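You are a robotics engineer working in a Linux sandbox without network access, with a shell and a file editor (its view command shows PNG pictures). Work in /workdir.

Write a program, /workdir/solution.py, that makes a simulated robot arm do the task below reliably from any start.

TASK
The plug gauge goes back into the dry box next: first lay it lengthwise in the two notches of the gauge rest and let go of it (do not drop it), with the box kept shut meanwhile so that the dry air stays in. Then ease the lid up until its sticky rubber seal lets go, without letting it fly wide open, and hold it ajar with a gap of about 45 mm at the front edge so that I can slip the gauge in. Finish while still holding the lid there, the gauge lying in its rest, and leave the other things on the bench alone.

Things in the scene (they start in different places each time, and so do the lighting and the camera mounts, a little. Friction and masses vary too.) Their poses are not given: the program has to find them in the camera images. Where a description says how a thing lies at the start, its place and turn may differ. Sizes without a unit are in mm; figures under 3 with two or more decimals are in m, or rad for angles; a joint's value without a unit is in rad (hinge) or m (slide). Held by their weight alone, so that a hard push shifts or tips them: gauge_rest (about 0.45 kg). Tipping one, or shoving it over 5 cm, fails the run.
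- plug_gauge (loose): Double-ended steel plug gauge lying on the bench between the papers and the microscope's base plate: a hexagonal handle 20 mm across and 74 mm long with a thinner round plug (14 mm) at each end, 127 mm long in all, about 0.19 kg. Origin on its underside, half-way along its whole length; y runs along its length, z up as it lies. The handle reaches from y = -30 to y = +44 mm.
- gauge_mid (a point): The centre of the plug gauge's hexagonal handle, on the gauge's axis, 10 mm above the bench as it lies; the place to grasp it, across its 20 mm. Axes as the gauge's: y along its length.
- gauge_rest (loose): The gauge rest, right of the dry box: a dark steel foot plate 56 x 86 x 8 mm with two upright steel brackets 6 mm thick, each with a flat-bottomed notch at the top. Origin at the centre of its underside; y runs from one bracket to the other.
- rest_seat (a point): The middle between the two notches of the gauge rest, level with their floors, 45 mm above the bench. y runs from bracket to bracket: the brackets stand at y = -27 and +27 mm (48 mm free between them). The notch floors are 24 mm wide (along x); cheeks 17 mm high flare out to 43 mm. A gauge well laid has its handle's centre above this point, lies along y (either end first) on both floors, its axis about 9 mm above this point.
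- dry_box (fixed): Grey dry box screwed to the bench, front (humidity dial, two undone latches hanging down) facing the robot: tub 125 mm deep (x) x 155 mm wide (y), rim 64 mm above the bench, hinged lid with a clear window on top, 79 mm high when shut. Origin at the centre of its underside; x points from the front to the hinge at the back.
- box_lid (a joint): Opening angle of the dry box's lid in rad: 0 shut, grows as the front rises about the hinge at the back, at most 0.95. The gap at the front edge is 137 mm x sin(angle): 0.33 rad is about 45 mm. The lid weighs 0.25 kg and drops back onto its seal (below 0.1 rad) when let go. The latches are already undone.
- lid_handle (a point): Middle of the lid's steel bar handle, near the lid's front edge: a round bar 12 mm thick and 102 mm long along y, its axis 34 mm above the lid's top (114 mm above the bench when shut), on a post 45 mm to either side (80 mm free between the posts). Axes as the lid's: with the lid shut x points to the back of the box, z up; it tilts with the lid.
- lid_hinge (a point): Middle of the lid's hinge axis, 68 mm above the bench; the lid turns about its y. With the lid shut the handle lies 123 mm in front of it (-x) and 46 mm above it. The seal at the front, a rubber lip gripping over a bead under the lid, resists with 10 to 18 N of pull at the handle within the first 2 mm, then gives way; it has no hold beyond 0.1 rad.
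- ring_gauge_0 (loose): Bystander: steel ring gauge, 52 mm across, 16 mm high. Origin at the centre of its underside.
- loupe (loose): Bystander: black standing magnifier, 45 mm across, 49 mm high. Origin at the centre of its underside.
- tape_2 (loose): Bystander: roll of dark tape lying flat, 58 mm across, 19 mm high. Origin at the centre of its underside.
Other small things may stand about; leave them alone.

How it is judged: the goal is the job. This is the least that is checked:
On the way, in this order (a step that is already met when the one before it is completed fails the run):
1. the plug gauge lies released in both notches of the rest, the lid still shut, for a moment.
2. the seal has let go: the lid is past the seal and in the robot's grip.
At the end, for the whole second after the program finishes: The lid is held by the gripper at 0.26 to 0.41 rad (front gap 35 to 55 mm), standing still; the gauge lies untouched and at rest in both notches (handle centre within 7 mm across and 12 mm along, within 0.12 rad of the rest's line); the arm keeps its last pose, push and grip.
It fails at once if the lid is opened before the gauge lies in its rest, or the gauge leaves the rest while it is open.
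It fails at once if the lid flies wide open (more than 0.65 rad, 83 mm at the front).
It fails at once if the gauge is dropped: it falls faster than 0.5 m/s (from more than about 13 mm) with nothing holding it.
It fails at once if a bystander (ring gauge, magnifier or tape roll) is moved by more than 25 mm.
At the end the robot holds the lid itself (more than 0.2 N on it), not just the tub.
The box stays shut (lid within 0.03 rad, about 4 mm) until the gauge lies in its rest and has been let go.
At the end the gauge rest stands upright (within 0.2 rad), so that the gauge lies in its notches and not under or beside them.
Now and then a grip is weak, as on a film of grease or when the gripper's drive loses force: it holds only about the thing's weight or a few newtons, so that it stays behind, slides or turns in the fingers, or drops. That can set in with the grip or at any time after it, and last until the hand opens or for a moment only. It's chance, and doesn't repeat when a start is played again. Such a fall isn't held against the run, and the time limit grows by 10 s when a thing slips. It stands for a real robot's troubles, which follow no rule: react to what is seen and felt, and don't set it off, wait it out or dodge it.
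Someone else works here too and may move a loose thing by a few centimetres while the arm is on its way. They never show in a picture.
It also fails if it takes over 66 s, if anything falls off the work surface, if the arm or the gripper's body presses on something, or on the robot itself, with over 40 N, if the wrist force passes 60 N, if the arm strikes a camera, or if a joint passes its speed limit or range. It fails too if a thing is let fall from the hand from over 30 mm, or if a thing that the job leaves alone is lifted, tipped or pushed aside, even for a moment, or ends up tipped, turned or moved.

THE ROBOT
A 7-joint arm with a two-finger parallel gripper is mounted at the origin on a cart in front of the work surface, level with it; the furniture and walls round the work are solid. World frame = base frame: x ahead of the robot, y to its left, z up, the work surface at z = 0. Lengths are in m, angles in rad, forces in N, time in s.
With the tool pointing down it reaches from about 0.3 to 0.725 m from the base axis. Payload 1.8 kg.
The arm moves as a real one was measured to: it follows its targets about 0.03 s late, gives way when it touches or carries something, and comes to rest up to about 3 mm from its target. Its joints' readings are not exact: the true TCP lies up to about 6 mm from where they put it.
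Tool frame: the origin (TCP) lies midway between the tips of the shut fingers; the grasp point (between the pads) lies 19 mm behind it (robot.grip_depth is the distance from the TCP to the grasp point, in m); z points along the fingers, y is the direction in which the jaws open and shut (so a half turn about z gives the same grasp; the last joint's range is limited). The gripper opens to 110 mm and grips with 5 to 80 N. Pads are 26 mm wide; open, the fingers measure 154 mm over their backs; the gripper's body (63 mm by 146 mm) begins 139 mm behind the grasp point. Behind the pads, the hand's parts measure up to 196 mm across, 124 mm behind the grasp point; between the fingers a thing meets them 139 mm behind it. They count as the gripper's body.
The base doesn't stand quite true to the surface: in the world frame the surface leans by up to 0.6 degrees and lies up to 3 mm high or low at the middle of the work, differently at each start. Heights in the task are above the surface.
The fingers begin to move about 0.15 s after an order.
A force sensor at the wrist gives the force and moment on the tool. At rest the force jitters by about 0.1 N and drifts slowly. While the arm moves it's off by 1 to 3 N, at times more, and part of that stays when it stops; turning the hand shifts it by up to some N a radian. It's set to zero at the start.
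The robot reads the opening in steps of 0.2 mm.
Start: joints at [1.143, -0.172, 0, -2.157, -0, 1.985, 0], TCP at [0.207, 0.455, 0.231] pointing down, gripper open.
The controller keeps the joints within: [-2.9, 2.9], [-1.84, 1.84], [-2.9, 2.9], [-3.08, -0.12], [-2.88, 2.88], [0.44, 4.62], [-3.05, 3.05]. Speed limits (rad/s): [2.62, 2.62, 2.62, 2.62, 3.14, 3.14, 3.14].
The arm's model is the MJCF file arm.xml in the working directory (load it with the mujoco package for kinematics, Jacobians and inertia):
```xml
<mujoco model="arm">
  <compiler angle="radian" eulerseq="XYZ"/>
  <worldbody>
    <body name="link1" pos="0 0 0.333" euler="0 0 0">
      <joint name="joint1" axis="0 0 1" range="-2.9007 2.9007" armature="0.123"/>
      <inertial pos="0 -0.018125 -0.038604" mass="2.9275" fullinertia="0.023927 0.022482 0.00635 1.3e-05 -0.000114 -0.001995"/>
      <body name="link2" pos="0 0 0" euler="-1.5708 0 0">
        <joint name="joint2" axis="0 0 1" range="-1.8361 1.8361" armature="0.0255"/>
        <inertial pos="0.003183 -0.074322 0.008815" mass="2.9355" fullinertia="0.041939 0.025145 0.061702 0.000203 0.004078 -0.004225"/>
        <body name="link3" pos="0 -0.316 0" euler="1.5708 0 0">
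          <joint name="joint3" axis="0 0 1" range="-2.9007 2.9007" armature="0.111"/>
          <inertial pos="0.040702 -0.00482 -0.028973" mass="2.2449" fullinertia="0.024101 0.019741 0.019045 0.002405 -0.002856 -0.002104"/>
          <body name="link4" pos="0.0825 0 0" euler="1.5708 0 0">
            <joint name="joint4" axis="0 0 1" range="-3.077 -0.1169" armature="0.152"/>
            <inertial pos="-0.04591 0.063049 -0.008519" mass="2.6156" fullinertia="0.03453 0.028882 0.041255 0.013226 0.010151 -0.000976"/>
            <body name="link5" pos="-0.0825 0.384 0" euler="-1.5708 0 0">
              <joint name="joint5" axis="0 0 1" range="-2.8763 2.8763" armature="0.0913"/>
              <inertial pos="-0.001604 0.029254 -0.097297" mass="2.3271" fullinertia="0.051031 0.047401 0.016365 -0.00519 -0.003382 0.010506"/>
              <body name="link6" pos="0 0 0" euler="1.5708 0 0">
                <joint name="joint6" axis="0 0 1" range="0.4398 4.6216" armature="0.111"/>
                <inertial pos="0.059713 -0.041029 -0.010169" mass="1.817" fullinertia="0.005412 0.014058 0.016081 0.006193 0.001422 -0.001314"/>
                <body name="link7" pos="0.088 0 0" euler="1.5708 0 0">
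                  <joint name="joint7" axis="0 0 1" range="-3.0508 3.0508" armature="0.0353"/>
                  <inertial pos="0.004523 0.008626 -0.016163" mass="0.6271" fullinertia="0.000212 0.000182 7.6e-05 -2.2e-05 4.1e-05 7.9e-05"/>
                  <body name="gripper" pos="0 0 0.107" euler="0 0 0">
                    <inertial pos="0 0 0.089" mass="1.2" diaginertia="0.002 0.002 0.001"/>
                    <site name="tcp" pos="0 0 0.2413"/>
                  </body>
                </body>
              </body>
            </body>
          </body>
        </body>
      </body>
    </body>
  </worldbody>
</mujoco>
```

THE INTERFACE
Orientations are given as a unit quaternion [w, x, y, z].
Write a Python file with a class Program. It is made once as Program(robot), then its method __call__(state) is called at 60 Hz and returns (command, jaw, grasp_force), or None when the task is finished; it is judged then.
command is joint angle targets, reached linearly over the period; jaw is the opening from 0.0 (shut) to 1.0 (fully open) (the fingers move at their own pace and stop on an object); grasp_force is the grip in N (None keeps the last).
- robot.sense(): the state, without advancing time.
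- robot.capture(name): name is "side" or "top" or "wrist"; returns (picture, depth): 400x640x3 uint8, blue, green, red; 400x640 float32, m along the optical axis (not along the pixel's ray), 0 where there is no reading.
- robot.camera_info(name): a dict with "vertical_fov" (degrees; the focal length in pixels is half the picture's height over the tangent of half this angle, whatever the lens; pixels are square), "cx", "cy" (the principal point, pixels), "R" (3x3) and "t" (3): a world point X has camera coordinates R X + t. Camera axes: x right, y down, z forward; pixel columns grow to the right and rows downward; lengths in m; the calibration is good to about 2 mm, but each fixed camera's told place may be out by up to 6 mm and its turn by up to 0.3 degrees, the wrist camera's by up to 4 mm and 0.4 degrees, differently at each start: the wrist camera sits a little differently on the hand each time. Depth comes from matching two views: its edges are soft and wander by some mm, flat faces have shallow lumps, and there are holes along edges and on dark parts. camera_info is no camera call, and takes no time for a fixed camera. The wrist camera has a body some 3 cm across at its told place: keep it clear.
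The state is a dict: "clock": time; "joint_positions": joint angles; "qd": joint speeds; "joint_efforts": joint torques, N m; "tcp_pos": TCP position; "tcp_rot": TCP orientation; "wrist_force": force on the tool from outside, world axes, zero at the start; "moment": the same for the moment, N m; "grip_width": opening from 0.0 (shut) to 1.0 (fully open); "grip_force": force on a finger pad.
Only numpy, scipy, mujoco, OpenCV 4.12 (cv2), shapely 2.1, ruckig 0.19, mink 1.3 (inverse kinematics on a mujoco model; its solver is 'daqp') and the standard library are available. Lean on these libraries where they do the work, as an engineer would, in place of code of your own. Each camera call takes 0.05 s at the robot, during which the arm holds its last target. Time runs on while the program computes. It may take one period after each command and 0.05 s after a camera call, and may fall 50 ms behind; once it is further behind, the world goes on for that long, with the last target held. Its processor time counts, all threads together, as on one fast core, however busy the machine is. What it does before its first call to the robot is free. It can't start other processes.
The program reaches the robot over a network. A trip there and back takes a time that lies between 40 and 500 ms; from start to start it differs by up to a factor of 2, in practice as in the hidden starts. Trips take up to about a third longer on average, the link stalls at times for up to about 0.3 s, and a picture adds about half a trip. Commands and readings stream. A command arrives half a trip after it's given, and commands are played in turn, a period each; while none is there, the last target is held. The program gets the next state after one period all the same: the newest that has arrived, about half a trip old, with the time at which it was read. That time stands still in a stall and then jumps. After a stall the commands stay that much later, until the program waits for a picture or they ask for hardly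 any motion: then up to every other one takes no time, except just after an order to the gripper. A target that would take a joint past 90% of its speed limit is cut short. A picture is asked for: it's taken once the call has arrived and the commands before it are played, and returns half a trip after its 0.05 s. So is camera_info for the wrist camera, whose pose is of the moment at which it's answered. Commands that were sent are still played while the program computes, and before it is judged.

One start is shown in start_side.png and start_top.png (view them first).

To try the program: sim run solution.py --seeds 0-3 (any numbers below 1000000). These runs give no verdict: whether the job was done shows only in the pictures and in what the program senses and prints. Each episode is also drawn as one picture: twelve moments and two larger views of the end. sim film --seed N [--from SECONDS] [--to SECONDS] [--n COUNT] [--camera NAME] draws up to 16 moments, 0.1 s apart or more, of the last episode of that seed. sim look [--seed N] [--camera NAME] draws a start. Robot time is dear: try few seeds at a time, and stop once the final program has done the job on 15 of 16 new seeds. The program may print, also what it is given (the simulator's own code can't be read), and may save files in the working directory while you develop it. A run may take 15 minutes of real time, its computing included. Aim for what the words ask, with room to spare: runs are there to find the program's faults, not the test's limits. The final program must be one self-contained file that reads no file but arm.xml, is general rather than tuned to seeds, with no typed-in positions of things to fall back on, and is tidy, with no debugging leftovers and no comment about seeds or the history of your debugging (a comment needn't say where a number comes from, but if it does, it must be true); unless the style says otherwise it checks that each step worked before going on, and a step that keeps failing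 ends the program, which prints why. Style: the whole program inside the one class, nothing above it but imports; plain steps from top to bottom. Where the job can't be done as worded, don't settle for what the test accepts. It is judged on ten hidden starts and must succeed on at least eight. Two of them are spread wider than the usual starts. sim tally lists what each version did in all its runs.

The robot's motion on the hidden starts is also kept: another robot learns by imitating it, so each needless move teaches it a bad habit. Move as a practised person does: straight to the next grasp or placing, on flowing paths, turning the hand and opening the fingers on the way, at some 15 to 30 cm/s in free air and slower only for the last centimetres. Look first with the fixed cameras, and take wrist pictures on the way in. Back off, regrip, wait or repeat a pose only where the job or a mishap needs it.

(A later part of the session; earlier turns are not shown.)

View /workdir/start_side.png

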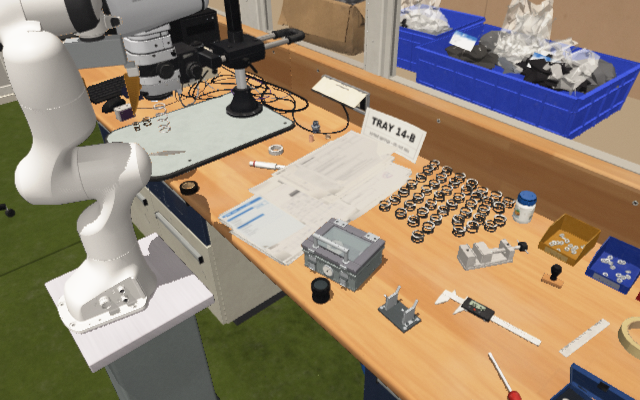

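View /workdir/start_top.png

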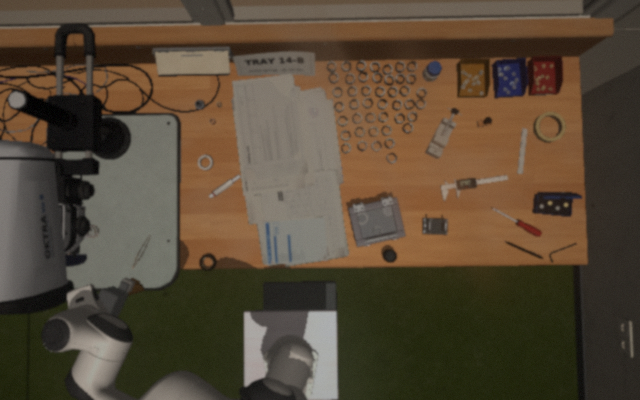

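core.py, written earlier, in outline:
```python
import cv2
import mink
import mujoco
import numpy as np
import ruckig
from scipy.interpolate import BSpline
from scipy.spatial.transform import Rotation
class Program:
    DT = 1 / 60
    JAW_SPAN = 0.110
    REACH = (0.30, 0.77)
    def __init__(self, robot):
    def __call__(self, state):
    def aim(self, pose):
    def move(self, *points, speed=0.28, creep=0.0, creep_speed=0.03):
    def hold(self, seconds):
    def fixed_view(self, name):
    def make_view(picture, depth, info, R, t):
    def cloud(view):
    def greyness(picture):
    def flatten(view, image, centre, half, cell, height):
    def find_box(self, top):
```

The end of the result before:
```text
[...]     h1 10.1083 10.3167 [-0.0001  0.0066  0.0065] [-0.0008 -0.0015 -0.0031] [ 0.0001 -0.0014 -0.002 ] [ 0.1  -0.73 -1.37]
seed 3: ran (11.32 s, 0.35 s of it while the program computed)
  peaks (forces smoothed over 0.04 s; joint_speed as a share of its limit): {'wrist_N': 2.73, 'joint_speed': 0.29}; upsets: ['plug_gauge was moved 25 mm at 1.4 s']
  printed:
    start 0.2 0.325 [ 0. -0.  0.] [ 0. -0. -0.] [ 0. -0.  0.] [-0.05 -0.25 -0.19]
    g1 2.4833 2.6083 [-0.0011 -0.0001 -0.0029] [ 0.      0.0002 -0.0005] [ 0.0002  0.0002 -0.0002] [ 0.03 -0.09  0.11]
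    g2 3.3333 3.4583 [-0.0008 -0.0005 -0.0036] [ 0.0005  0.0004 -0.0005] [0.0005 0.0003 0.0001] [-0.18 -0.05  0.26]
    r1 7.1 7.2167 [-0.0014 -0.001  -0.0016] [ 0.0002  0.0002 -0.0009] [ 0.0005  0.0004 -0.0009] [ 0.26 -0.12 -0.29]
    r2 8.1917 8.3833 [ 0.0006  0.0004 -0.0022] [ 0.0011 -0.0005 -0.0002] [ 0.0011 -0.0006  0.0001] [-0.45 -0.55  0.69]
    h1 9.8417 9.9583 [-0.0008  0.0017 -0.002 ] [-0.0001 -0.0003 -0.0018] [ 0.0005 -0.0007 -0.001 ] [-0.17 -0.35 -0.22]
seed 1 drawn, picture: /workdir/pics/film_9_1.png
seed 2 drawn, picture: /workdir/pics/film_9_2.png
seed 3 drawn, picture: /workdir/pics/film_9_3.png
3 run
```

```bash
cd /workdir; cat > v3.py <<'E'
from core import *
import pickle,glob
p=Program.__new__(Program)
for k,fn in enumerate(sorted(glob.glob('data/e*.pkl'))):
    D=pickle.load(open(fn,'rb'));rows=[]
    for n in['g1','g2','r1','r2','h1']:
        (im,dep),st,ci,pose=D[n];v=p.make_view(im,dep,ci,ci['R'],ci['t'])
        P,r,c=p.cloud(v);Z=np.full((400,640),-1.);Z[r,c]=P[:,2]
        top=.04 if n[0]=='g' else .13
        h=cv2.applyColorMap(np.clip((Z+.01)/top*255,0,255).astype(np.uint8),cv2.COLORMAP_TURBO);h[Z==-1]=0
        g=cv2.cvtColor(np.clip(p.greyness(im)*200,0,255).astype(np.uint8),cv2.COLOR_GRAY2BGR)
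        rows.append(np.hstack([im,h,g])[:330])
    cv2.imwrite('w%d.png'%k,np.vstack(rows))
E
python v3.py
```

View /workdir/w0.png

View /workdir/w1.png

View /workdir/w2.png

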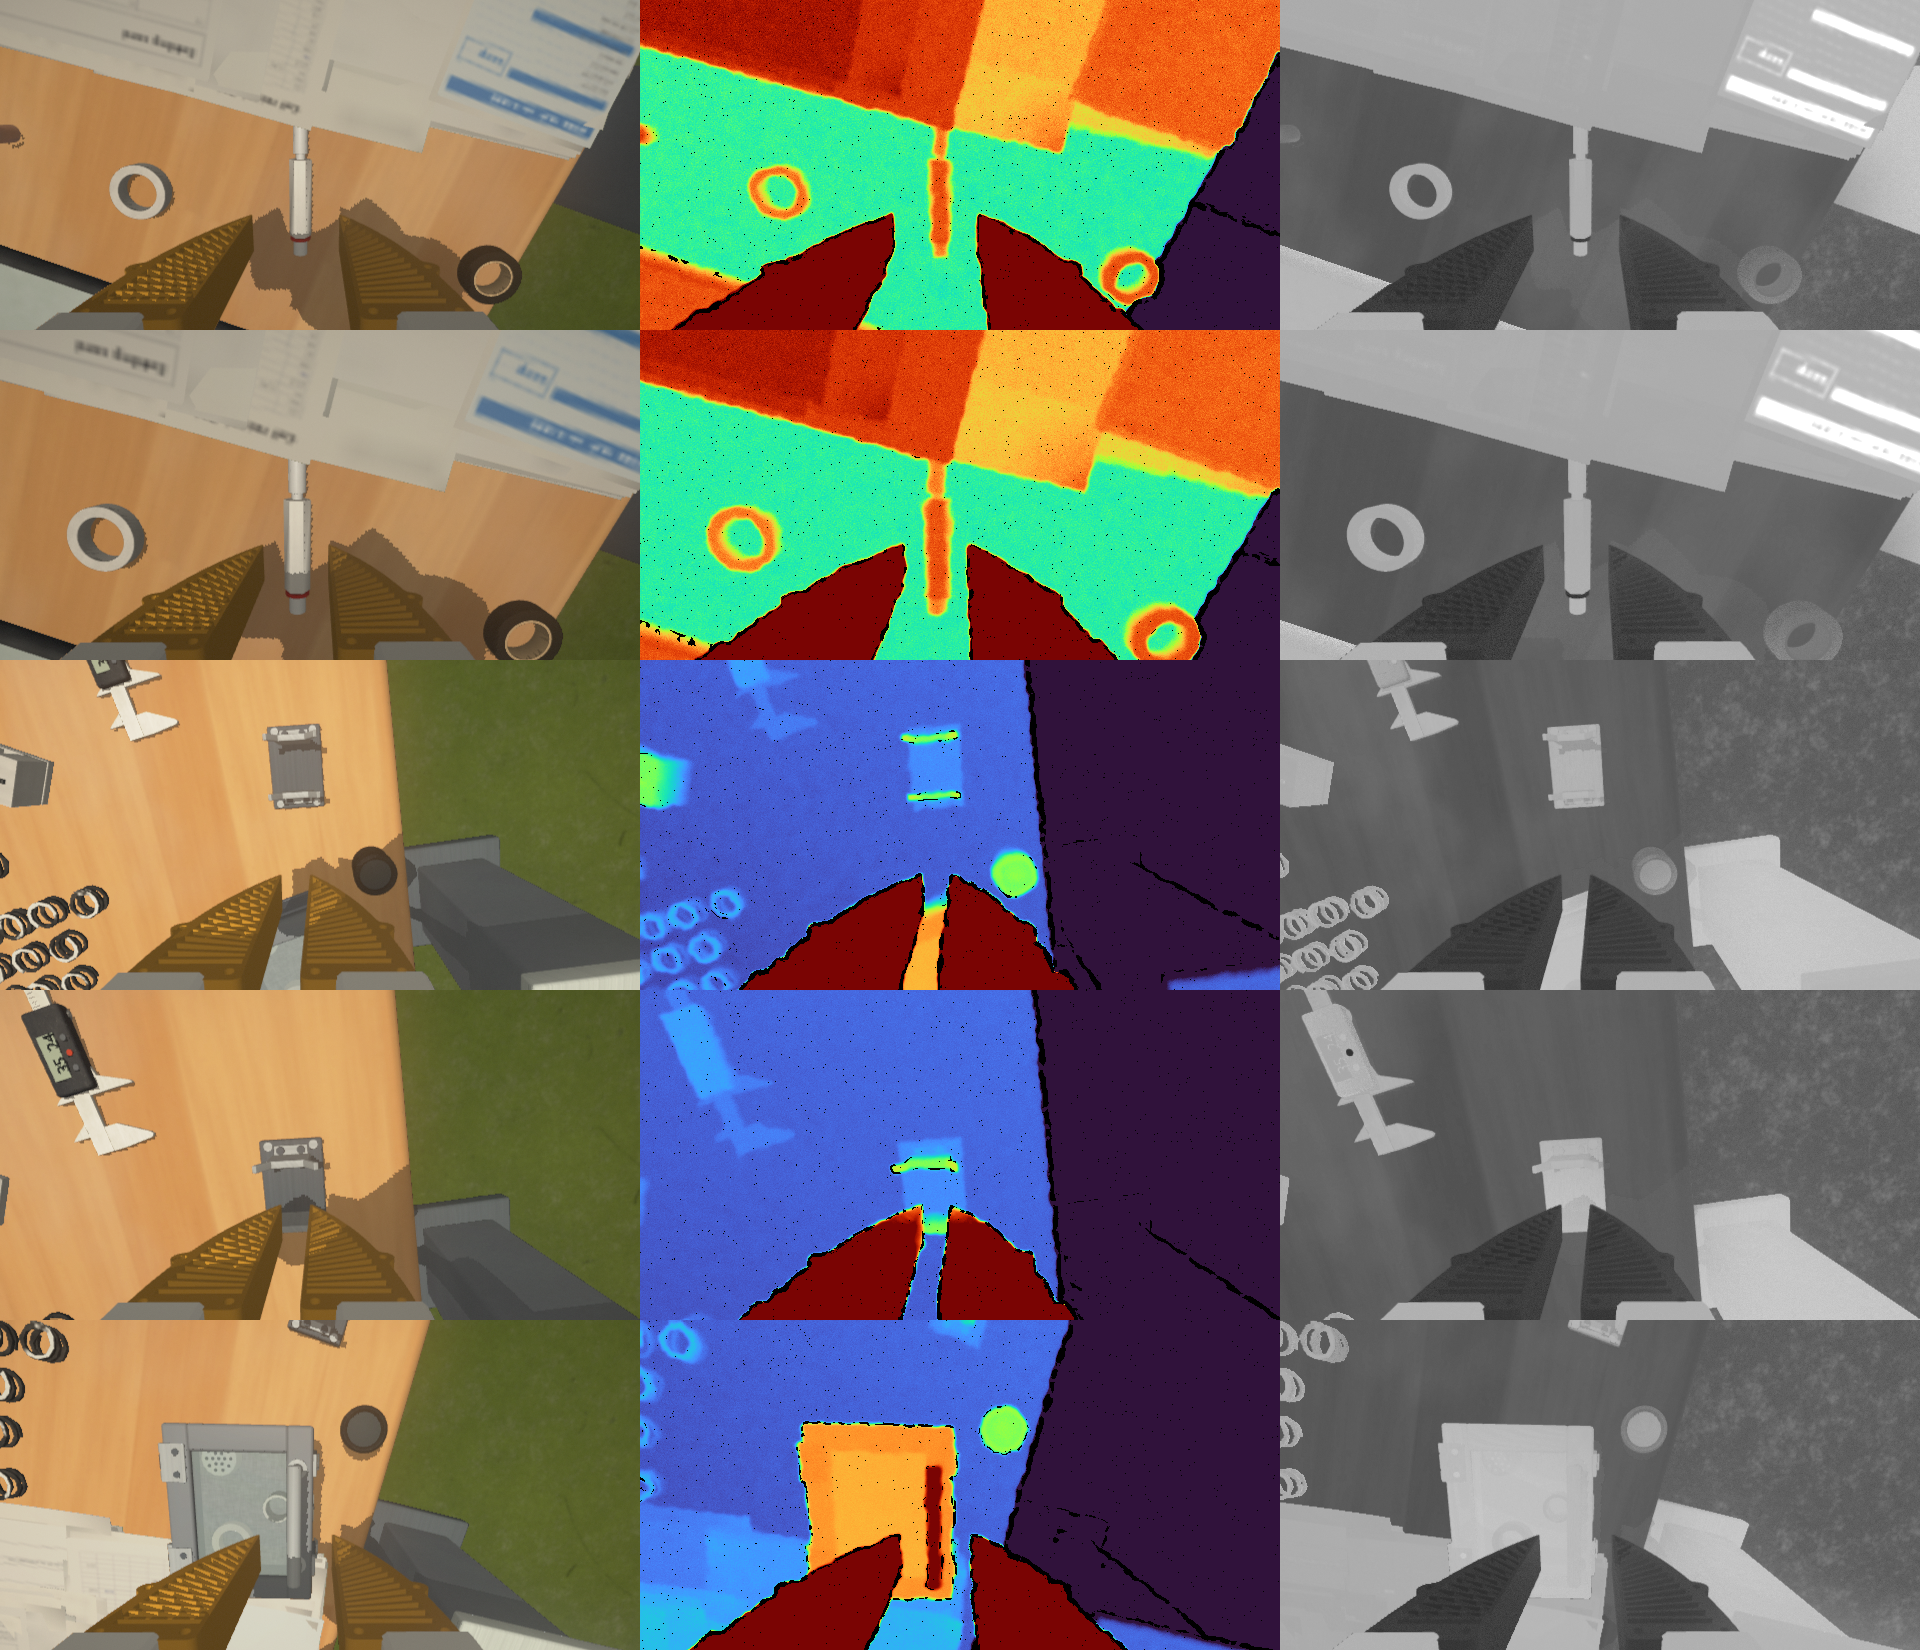

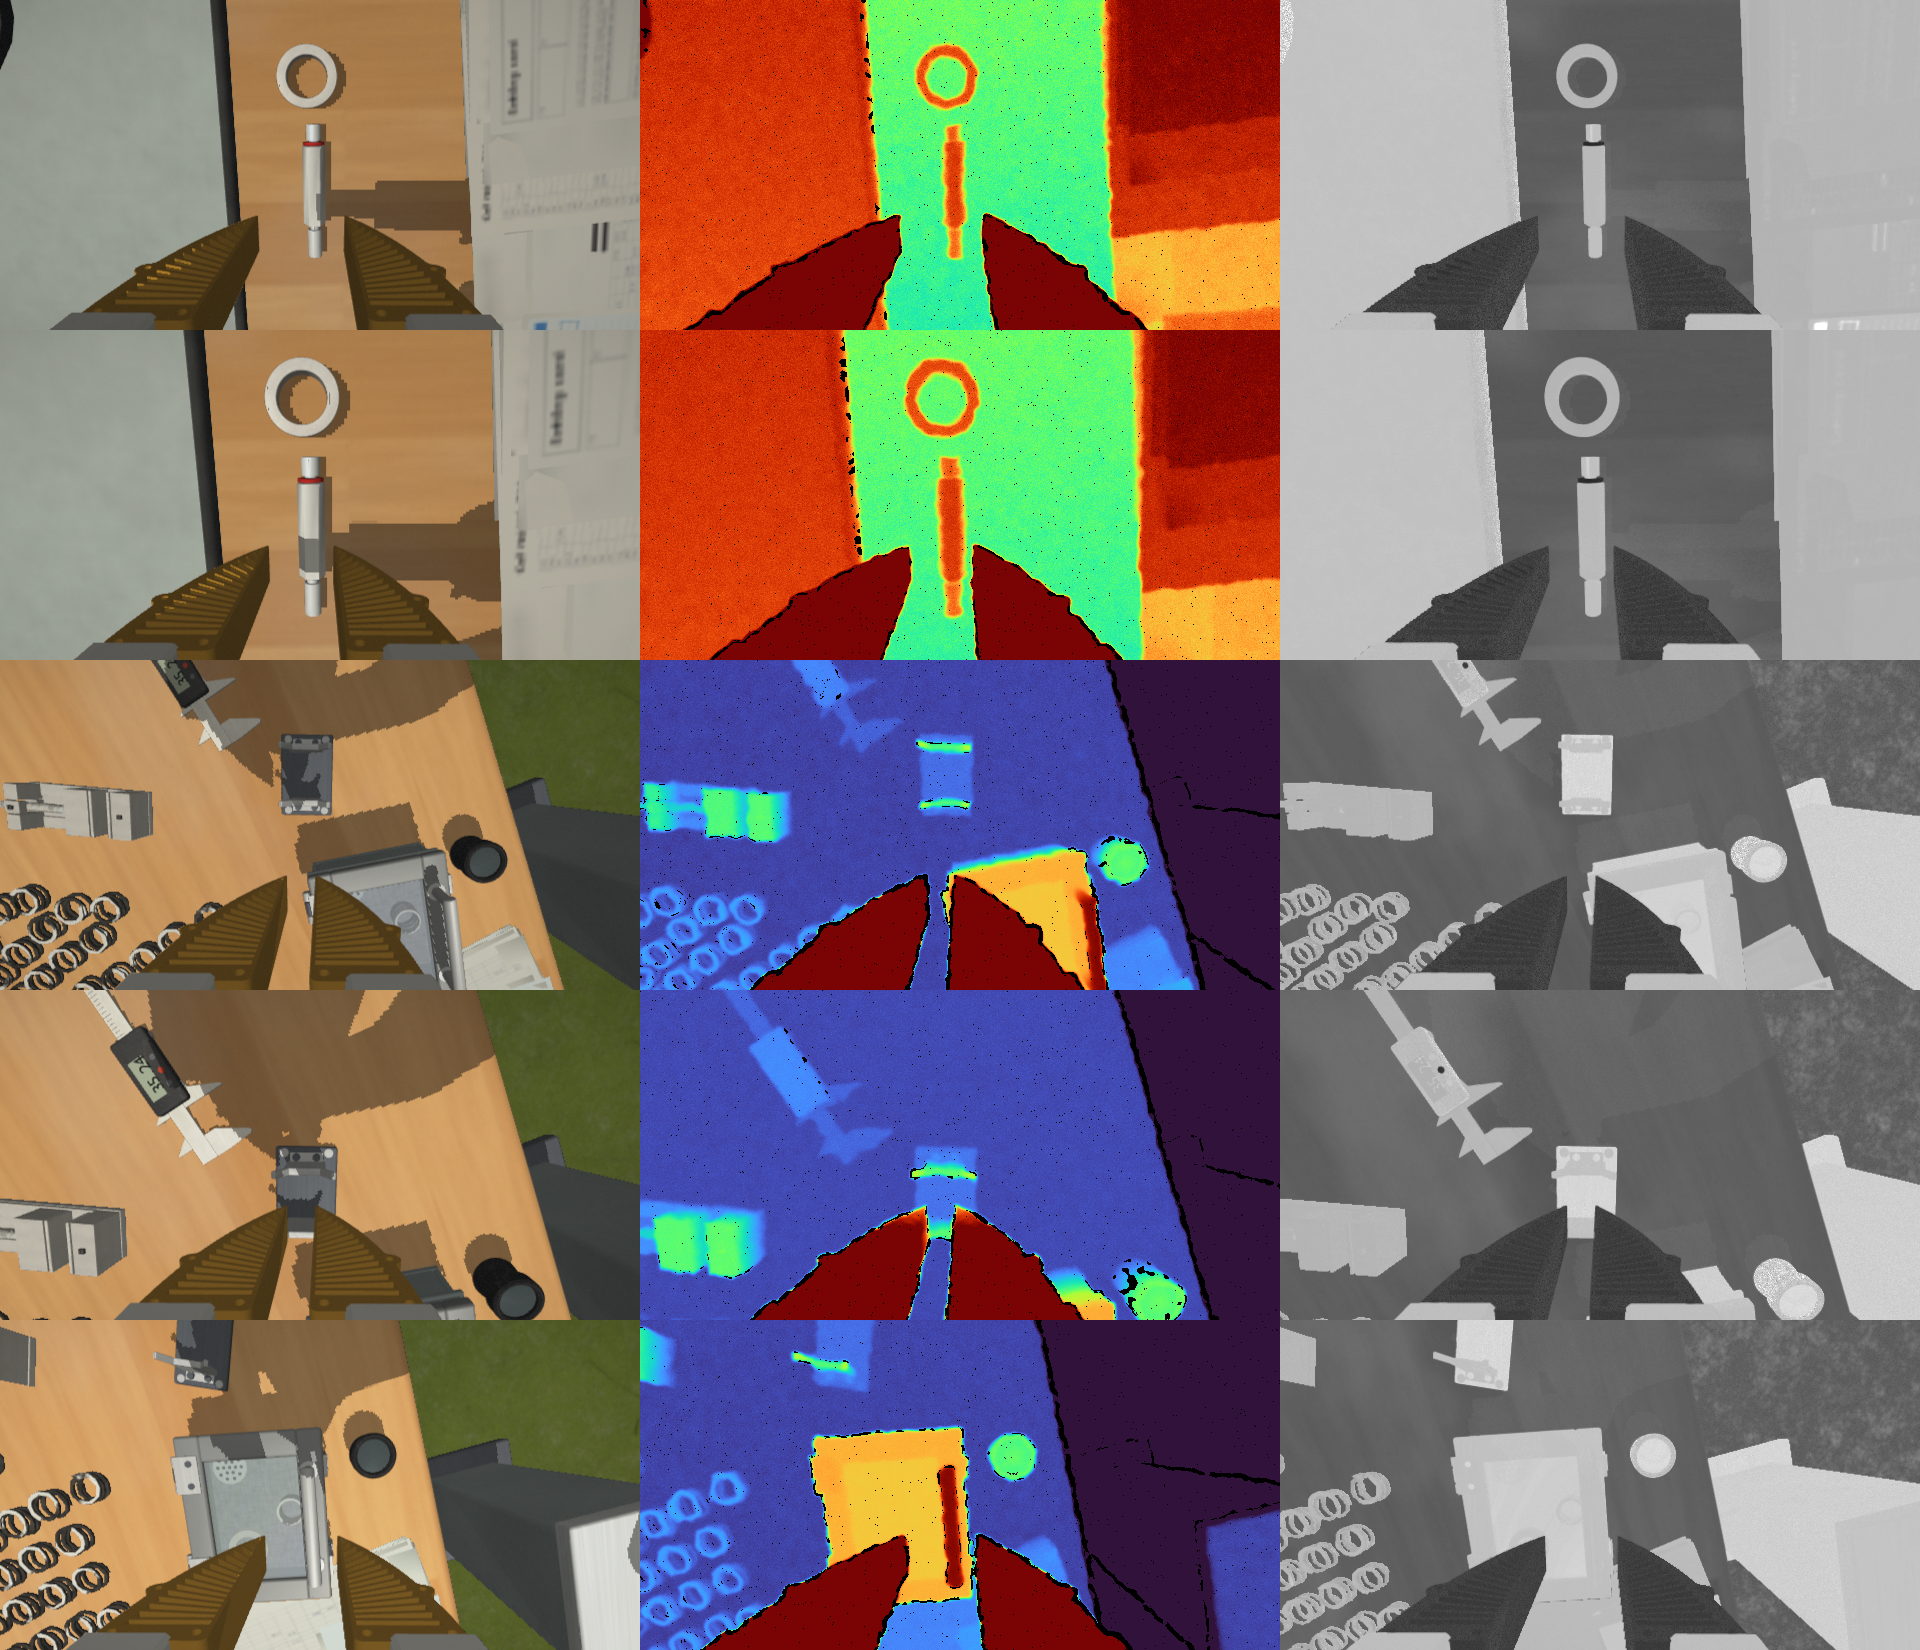

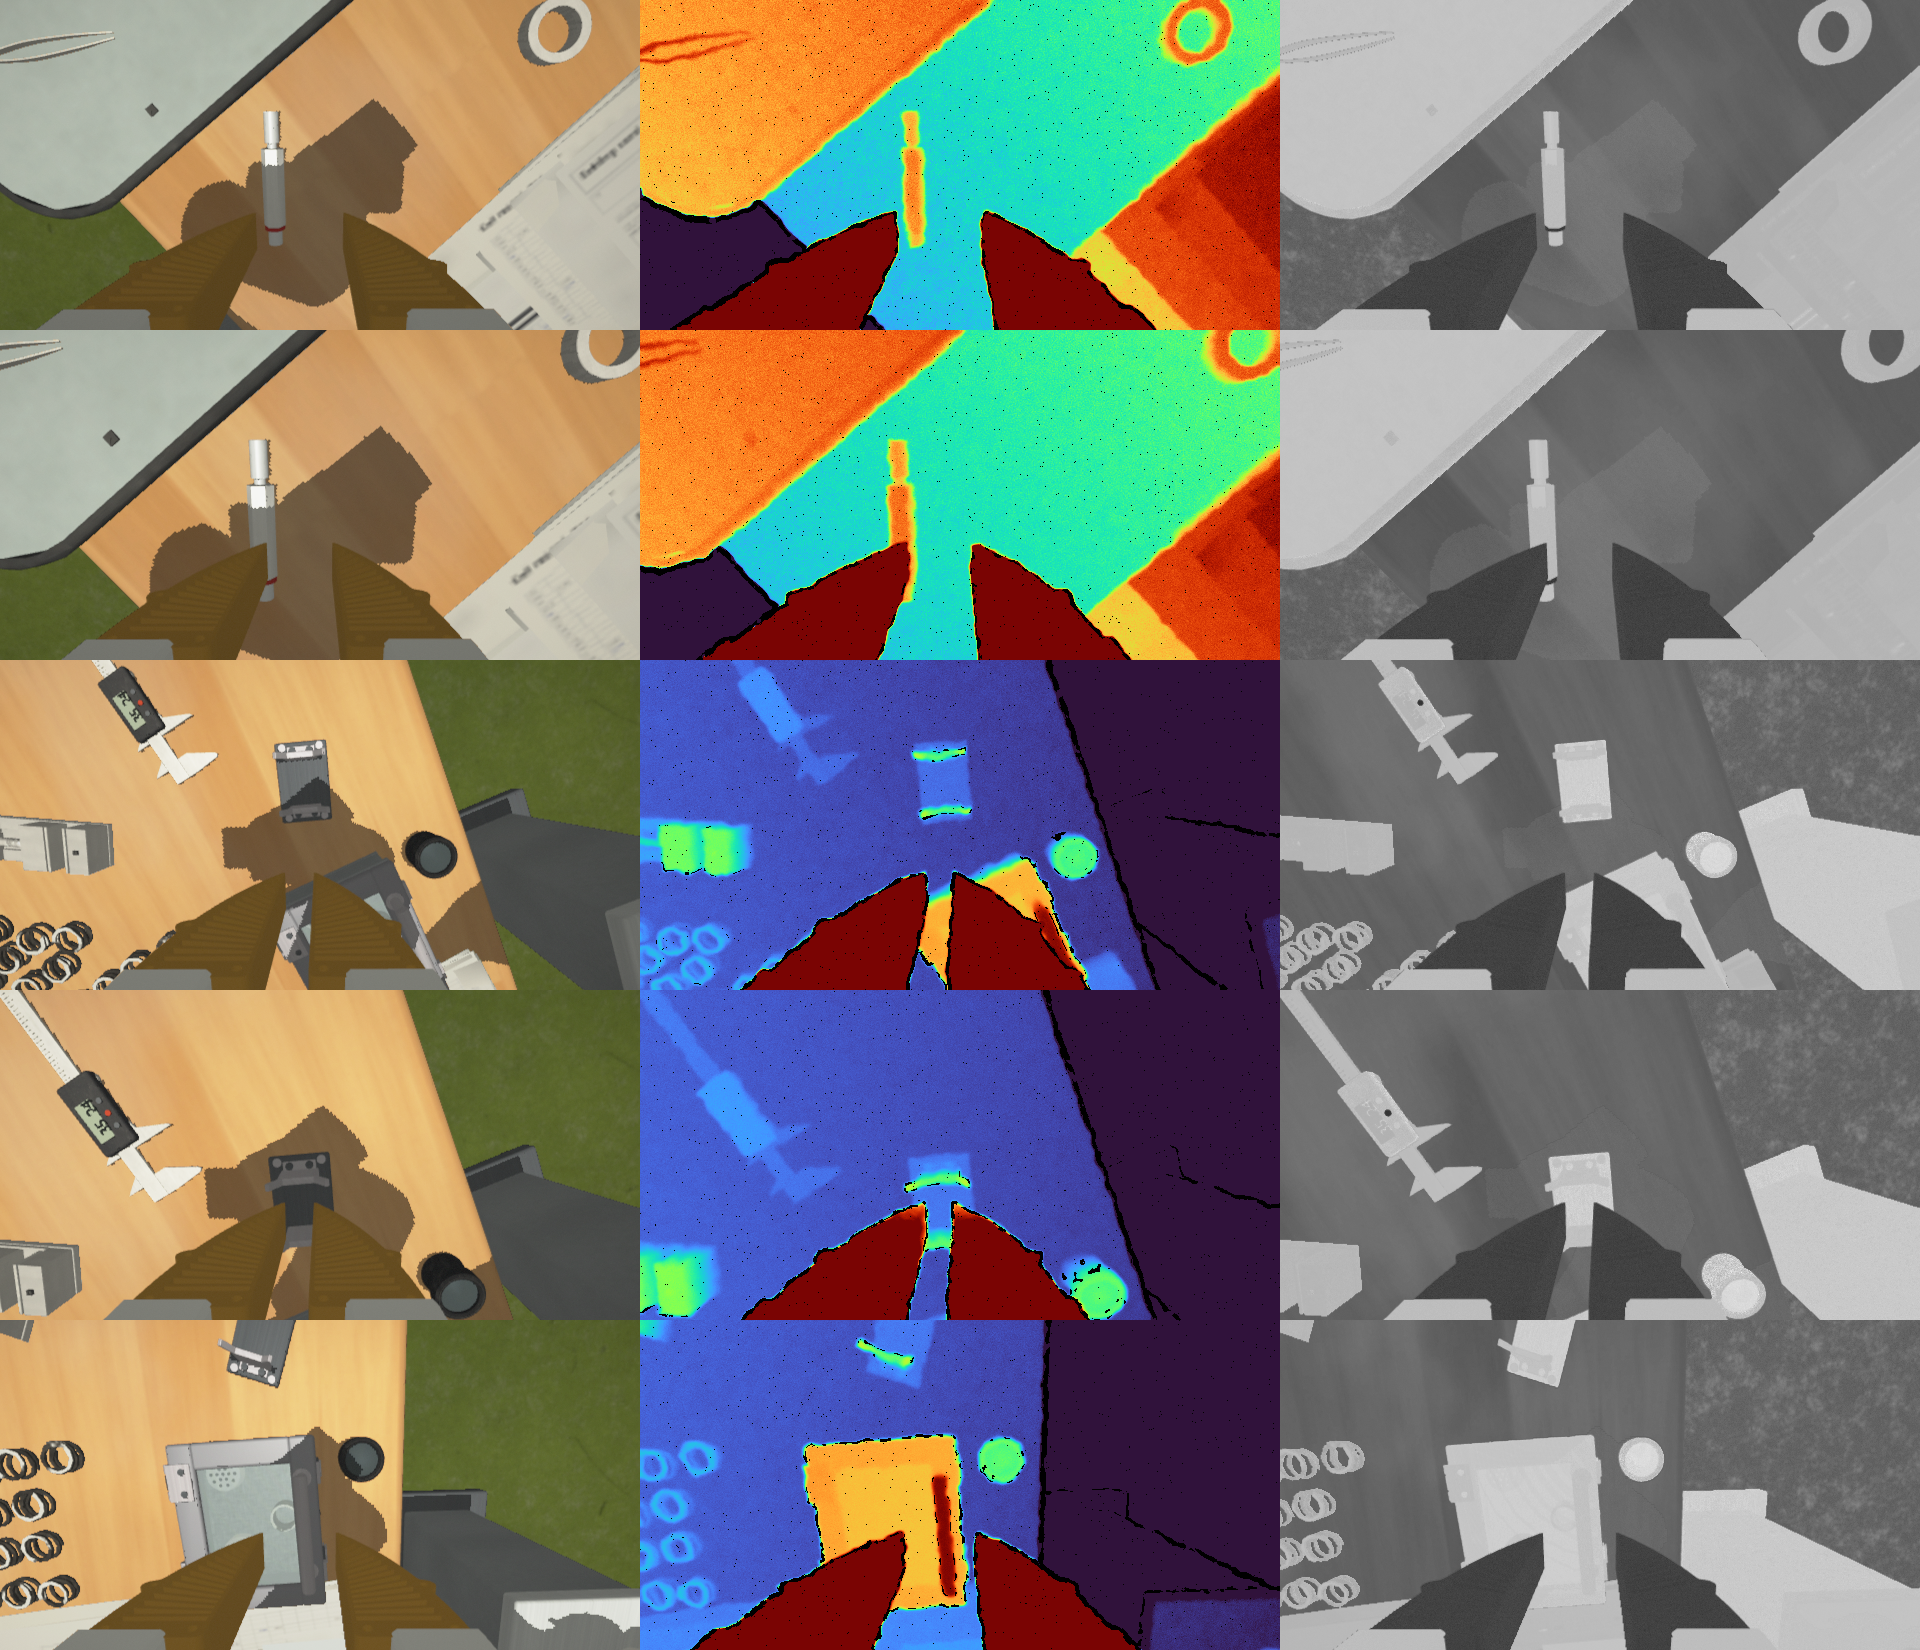

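```bash
cd /workdir; cat > v4.py <<'E'
from core import *
import pickle,glob
np.set_printoptions(precision=1,suppress=True,linewidth=150)
p=Program.__new__(Program)
def fing(im,dep,ci,st):
    v=p.make_view(im,dep,ci,ci['R'],ci['t']);P,r,c=p.cloud(v)
    Rt=Rotation.from_quat(st['tcp_rot'],scalar_first=True).as_matrix()
    T=(P-st['tcp_pos'])@Rt
    return v,T,r,c,Rt
for k,fn in enumerate(sorted(glob.glob('data/e*.pkl'))):
    D=pickle.load(open(fn,'rb'))
    for n in['g1','g2','r1','r2','h1']:
        (im,dep),st,ci,pose=D[n];v=p.make_view(im,dep,ci,ci['R'],ci['t'])
        P,r,c=p.cloud(v);g=p.greyness(im)[r,c]
        c0=D['est'][1][1] if n[0]=='g' else D['est'][2][1]
        m=(g<.6)&(abs(P[:,2])<.014)&(np.linalg.norm(P[:,:2]-c0,axis=1)<.12)
        A=np.c_[P[m,:2]-c0,np.ones(m.sum())];w=np.linalg.lstsq(A,P[m,2])[0]
        print(n,w*1000,(P[m,2]-A@w).std()*1000, np.sort(P[(P[:,2]<.135)&(g>.6),2])[-300]*1000 if n=='h1' else '')
out=[]
for fn in sorted(glob.glob('data/g*.pkl')):
    d=pickle.load(open(fn,'rb'));(im,dep),ci=d['wrist'];v,T,r,c,Rt=fing(im,dep,ci,d['st'])
    res=[]
    for s in(-1,1):
        a=(T[:,2]<-.01)&(T[:,2]>-.07)&(abs(T[:,0])<.007)&(abs(T[:,1]*s-.055)<.008)
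        b=(T[:,2]<-.04)&(T[:,2]>-.1)&(abs(T[:,0]-.013)<.008)&(abs(T[:,1]*s-.064)<.003)
        res+=[np.median(T[a,1]),np.median(T[b,0])]
    print(np.array(res)*1000, v['K']@(ci['R']@(d['st']['tcp_pos']+Rt@[.013,-.055,0])+ci['t'])/(ci['R']@(d['st']['tcp_pos']+Rt@[.013,-.055,0])+ci['t'])[2])
    I=np.zeros((420,900,3),np.uint8);m=(T[:,2]<.03)
    for (x,y,z) in T[m]:
        cv2.circle(I,(int(300+y*3000),int(380+z*3000)),0,(255,255,255));cv2.circle(I,(int(750+x*3000),int(380+z*3000)),0,(255,255,255))
    for u in(300-165,300+165,750-39,750+39):cv2.line(I,(u,0),(u,420),(0,0,255))
    cv2.line(I,(0,380),(900,380),(0,0,255));out.append(I)
cv2.imwrite('a.png',np.vstack([np.hstack(out[i:i+2]) for i in(0,2,4)]))
cv2.imwrite('c.png',cv2.resize(np.hstack([im[190:310,120:250],im[190:310,360:490]]),None,fx=6,fy=6,interpolation=cv2.INTER_NEAREST))
E
python v4.py
```

View /workdir/a.png

View /workdir/c.png

```text
g1 [ 1.6 -1.9  4.9] 1.164155832618346 
g2 [-0.3 -0.3  4.7] 1.1930924702723626 
r1 [-6.4 -6.7  5.1] 1.2458850987446595 
r2 [-5.  -5.5  5.2] 1.2476909339223796 
h1 [-5.4 -6.2  6.3] 1.364650509923041 124.28249477177614
g1 [10.   2.4  6. ] 1.0618805320985032 
g2 [8.4 2.9 6.3] 1.0575220827695417 
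r1 [-1.   0.9 -0.8] 0.9982582137290675 
r2 [1.2 2.5 0.4] 1.150107024317476 
h1 [-0.5  0.3 -0.7] 1.2775238823273372 118.43780351336723
g1 [13.1  0.2  1.9] 1.2139318677890112 
g2 [13.4  1.3  3. ] 1.079553694712389 
r1 [12.6 -3.  -1. ] 0.9942104612565648 
r2 [15.1 -2.5  0.8] 1.0660498700545316 
h1 [13.8 -4.5  1.1] 1.1828152883526348 119.47977428299487
[-54.2   9.2  55.4   8.5] [219.6 211.    1. ]
[-55.   12.   55.   11.8] [219.6 211.1   1. ]
[-57.6  10.3  52.1  10.4] [219.6 211.1   1. ]
[-54.2   9.5  56.3   9.7] [219.6 211.1   1. ]
[-54.7  12.8  54.6  13.3] [219.6 211.1   1. ]
[-53.5  15.4  55.7  15.2] [219.6 211.1   1. ]
```

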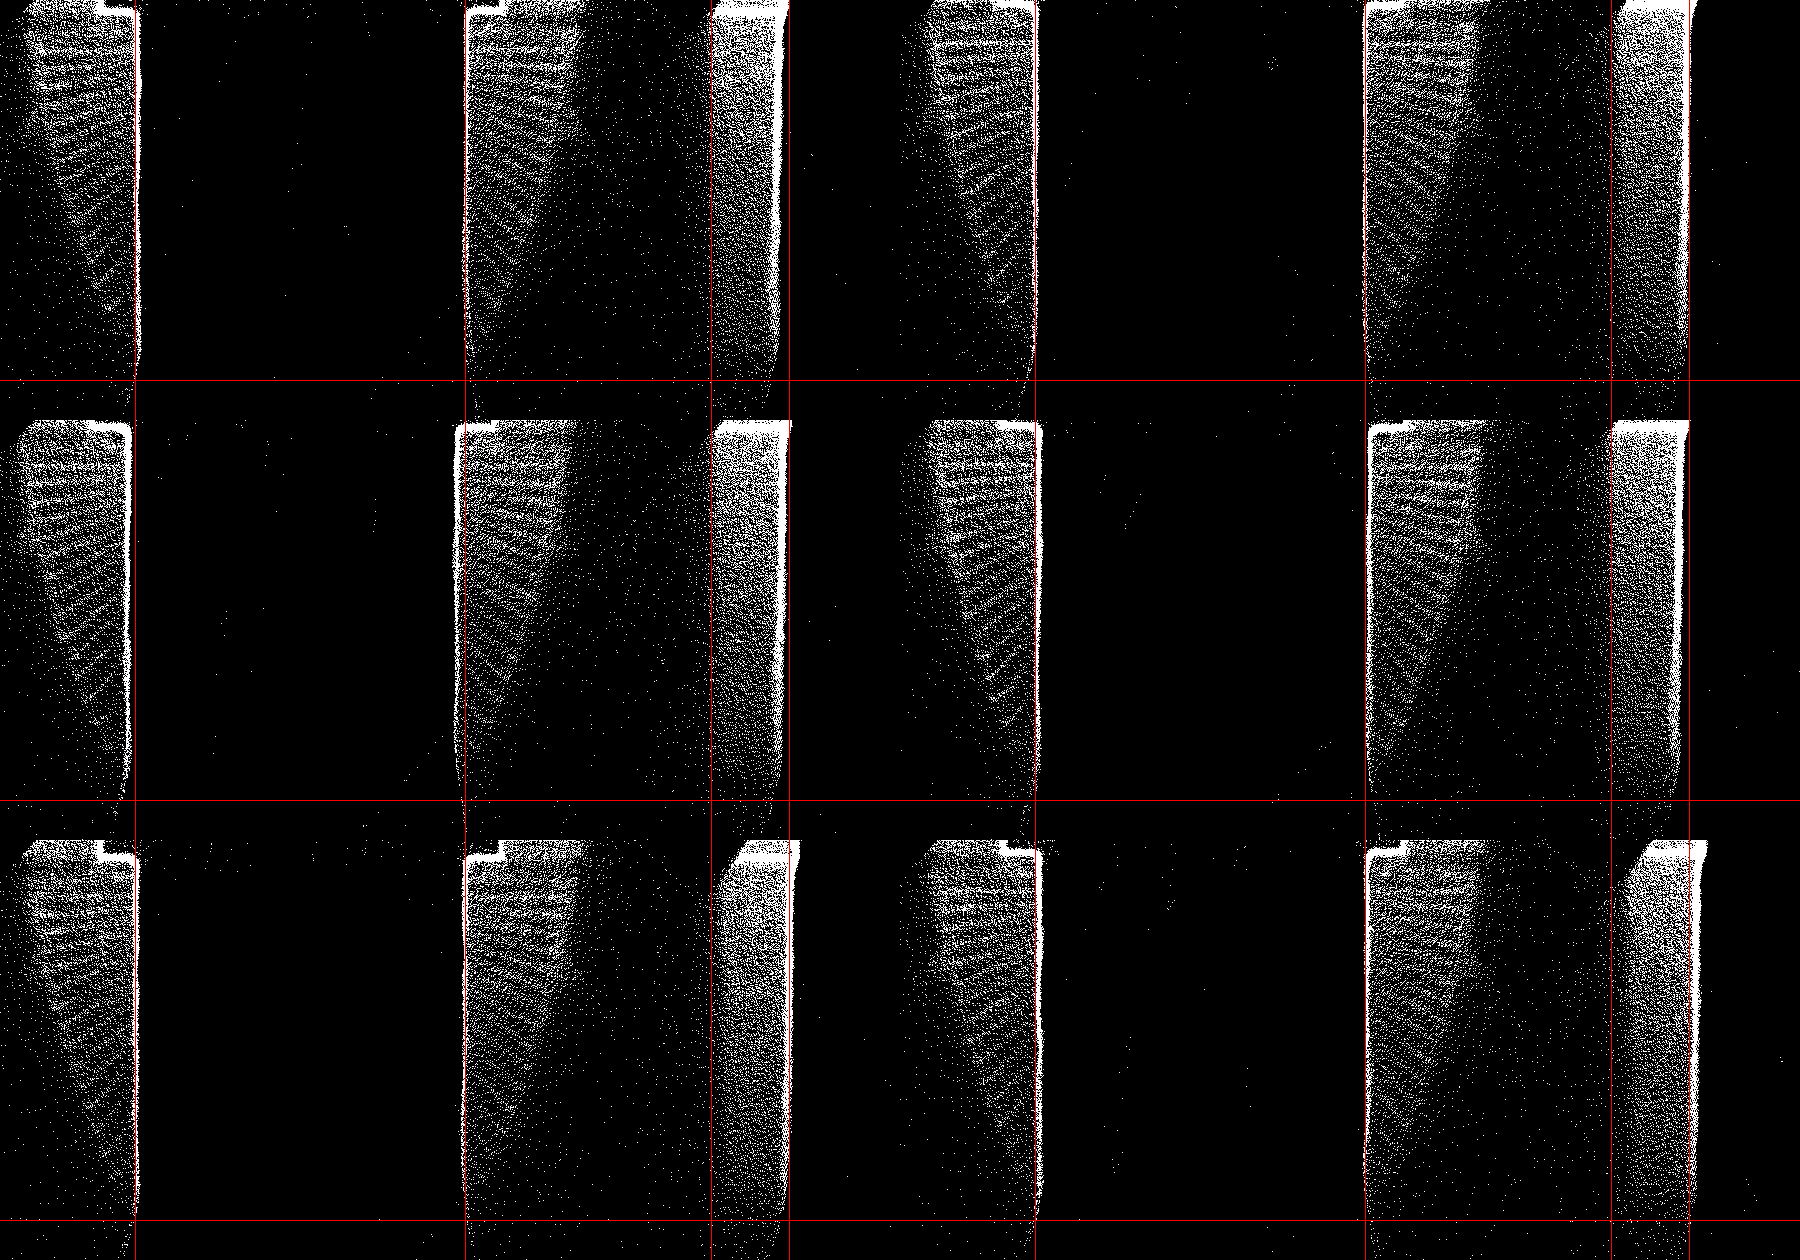

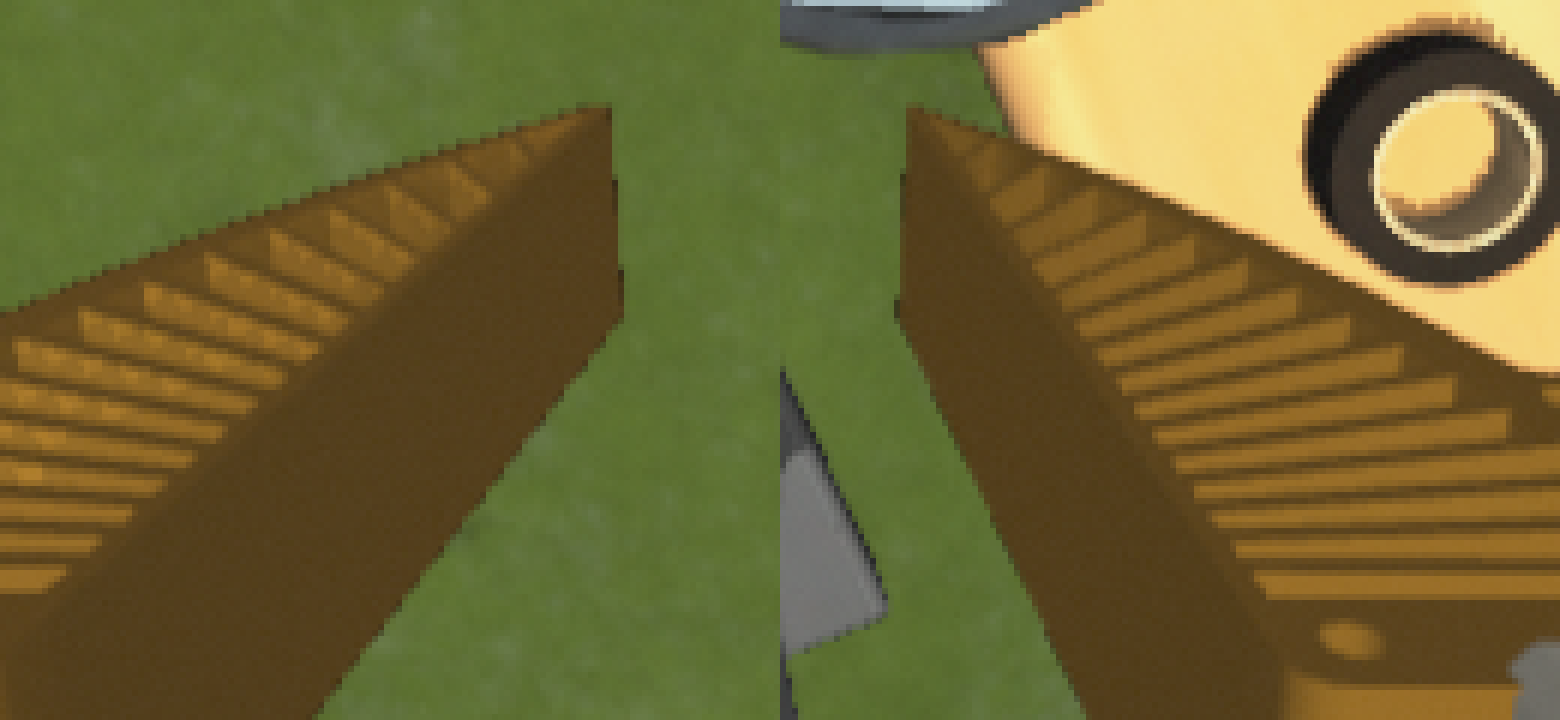

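```bash
cd /workdir; cat core.py > ex.py; cat >> ex.py <<'E'

    def job(self):
        import pickle,os
        np.set_printoptions(precision=1,suppress=True,linewidth=150)
        r=self.robot
        top=self.fixed_view('top')
        def snap():
            im,dep=r.capture('wrist');ci=r.camera_info('wrist');st=r.sense()
            v=self.make_view(im,dep,ci,ci['R'],ci['t']);P,_,_=self.cloud(v)
            return P,(P-st['tcp_pos'])@Rotation.from_quat(st['tcp_rot'],scalar_first=True).as_matrix()
        P,T=snap()
        m=(abs(abs(T[:,1])-.0625)<.003)&(T[:,2]<-.112)&(T[:,2]>-.135)&(abs(T[:,0])<.007)
        print('shoulder',np.percentile(T[m,2],[25,50,75])*1000,m.sum())
        g=self.search(top,(.5,.2),.35,.003,.015,.12,.016,lambda x,y:(np.hypot(x,y)<.76)&(x>.3))
        self.opening=0
        for xy in [(.58 if g[1][0]<.5 else .42,.27),(.5,0.)]:
            yield from self.move([*self.pose[:2],.15,*self.pose[3:]],[*xy,.15,0,0],[*xy,.07,0,0]);yield from self.hold(.2)
            P,T=snap();m=(np.linalg.norm(P[:,:2]-xy-[.03,0],axis=1)<.015)&(P[:,2]<.04);z=np.median(P[m,2]);print('surface',z*1000)
            yield from self.move([*xy,z+.008,0,0]);yield from self.hold(.2)
            f0=self.state['wrist_force'].copy();L=[]
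            for i,_ in enumerate(self.move([*xy,-.012,0,0],speed=.006)):
                f=self.state['wrist_force']-f0
                if i%10==0:L.append([self.pose[2]*1000,self.state['tcp_pos'][2]*1000,f[2]])
                if f[2]>10:break
                yield
            print(np.array(L).T)
        yield from self.move([*xy,.08,0,0])
        self.opening=.08;L=[]
        for i in range(60):
            L.append(self.state['grip_width']*110);yield
        print(np.array(L[::3]))
E
sim run ex.py --seeds 1,4,5
```

```text
seed 1: ran (15.0 s, 0.23 s of it while the program computed)
  peaks (forces smoothed over 0.04 s; joint_speed as a share of its limit): {'wrist_N': 11.43, 'joint_speed': 0.28}
  printed:
    shoulder [-126.5 -124.6 -124. ] 1749
    surface 1.913072328350534
    [[ 9.9  9.   8.   7.   6.   5.   4.   3.   2.   1.   0.  -1.  -2.  -3.  -4. ]
     [10.   9.6  9.2  8.   7.1  6.1  5.1  4.1  3.1  2.1  1.2  0.9  0.8  0.6  0.5]
     [ 0.   0.1  0.1 -0.   0.2  0.1  0.1  0.4  0.2  0.4  0.4  2.5  4.6  6.7  8.8]]
    surface 14.283692496284875
    [[22.3 21.4 20.4 19.4 18.4 17.4 16.4 15.4 14.4 13.4 12.4 11.4 10.4  9.4  8.4  7.4  6.4]
     [22.6 22.1 21.4 20.2 19.4 18.4 17.4 16.4 15.4 14.4 13.4 12.4 11.6 11.5 11.3 11.1 10.9]
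     [ 0.  -0.1 -0.2  0.   0.1  0.  -0.2 -0.1  0.3 -0.  -0.1  0.   1.8  2.6  4.6  6.8  8.7]]
    [ 0.5  0.5  0.5  0.5  0.5  9.5 26.2 42.5 62.7 73.8 78.2 79.4 79.7 79.9 79.9 79.9 79.9 79.9 79.9 79.9]
seed 4: ran (14.38 s, 0.24 s of it while the program computed)
  peaks (forces smoothed over 0.04 s; joint_speed as a share of its limit): {'wrist_N': 13.72, 'joint_speed': 0.28}
  printed:
    shoulder [-121.3 -120.9 -120.4] 1059
    surface 1.1974225838627799
    [[ 9.2  8.3  7.3  6.3  5.3  4.3  3.3  2.3  1.3  0.3 -0.7 -1.7 -2.7]
     [ 9.3  8.9  8.7  7.9  7.8  6.5  5.6  4.6  3.6  3.3  3.2  3.   2.9]
     [ 0.   0.2  0.3  0.1  0.3  0.3 -0.   0.6  0.3  2.2  4.5  6.2  8.4]]
    surface 14.478940422441786
    [[22.5 21.6 20.6 19.6 18.6 17.6 16.6 15.6 14.6 13.6 12.6 11.6 10.6  9.6  8.6]
     [22.7 22.2 21.6 20.5 19.7 18.6 17.6 16.6 15.6 14.6 14.5 14.3 14.1 13.9 13.8]
     [ 0.  -0.5 -0.4 -0.7 -0.4 -0.4 -0.3 -0.5 -0.5 -0.3  1.7  3.8  5.8  7.7  9.9]]
    [ 0.5  0.5  0.5  0.5  0.5  9.5 23.3 45.7 62.7 74.8 78.2 79.4 79.7 79.9 79.9 79.9 79.9 79.9 79.9 79.9]
seed 5: ran (15.6 s, 0.24 s of it while the program computed)
  peaks (forces smoothed over 0.04 s; joint_speed as a share of its limit): {'wrist_N': 12.5, 'joint_speed': 0.28}
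  printed:
    shoulder [-123.3 -122.7 -122.2] 914
    surface 2.8468181916379742
    [[10.8  9.9  8.9  7.9  6.9  5.9  4.9  3.9  2.9  1.9  0.9 -0.1 -1.1 -2.1 -3.1]
     [ 7.1 11.5  9.4  9.   8.   6.9  6.   5.   4.   3.3  3.2  3.   2.9  2.7  2.6]
     [ 0.   1.2  0.5  0.9  0.6  1.   0.9  0.7  0.8  2.2  3.2  4.9  6.6  8.4 10.1]]
    surface 13.735433644120949
    [[21.7 20.8 19.8 18.8 17.8 16.8 15.8 14.8 13.8 12.8 11.8 10.8  9.8  8.8  7.8  6.8  5.8]
     [21.7 21.4 21.  19.9 19.1 18.  17.1 16.1 15.1 14.  13.  12.1 11.5 11.3 11.2 11.  10.9]
     [ 0.  -0.6 -0.7 -0.9 -0.8 -0.7 -1.1 -0.7 -0.7 -0.6 -0.7 -0.9  1.   2.8  4.6  6.7  8.6]]
    [ 0.5  0.5  0.5  0.5  0.5  1.9 14.6 32.5 49.1 69.7 76.5 78.5 79.4 79.9 79.9 79.9 79.9 79.9 79.9 79.9]
seed 1 drawn, picture: /workdir/pics/film_12_1.png
seed 4 drawn, picture: /workdir/pics/film_12_4.png
seed 5 drawn, picture: /workdir/pics/film_12_5.png
3 run
```

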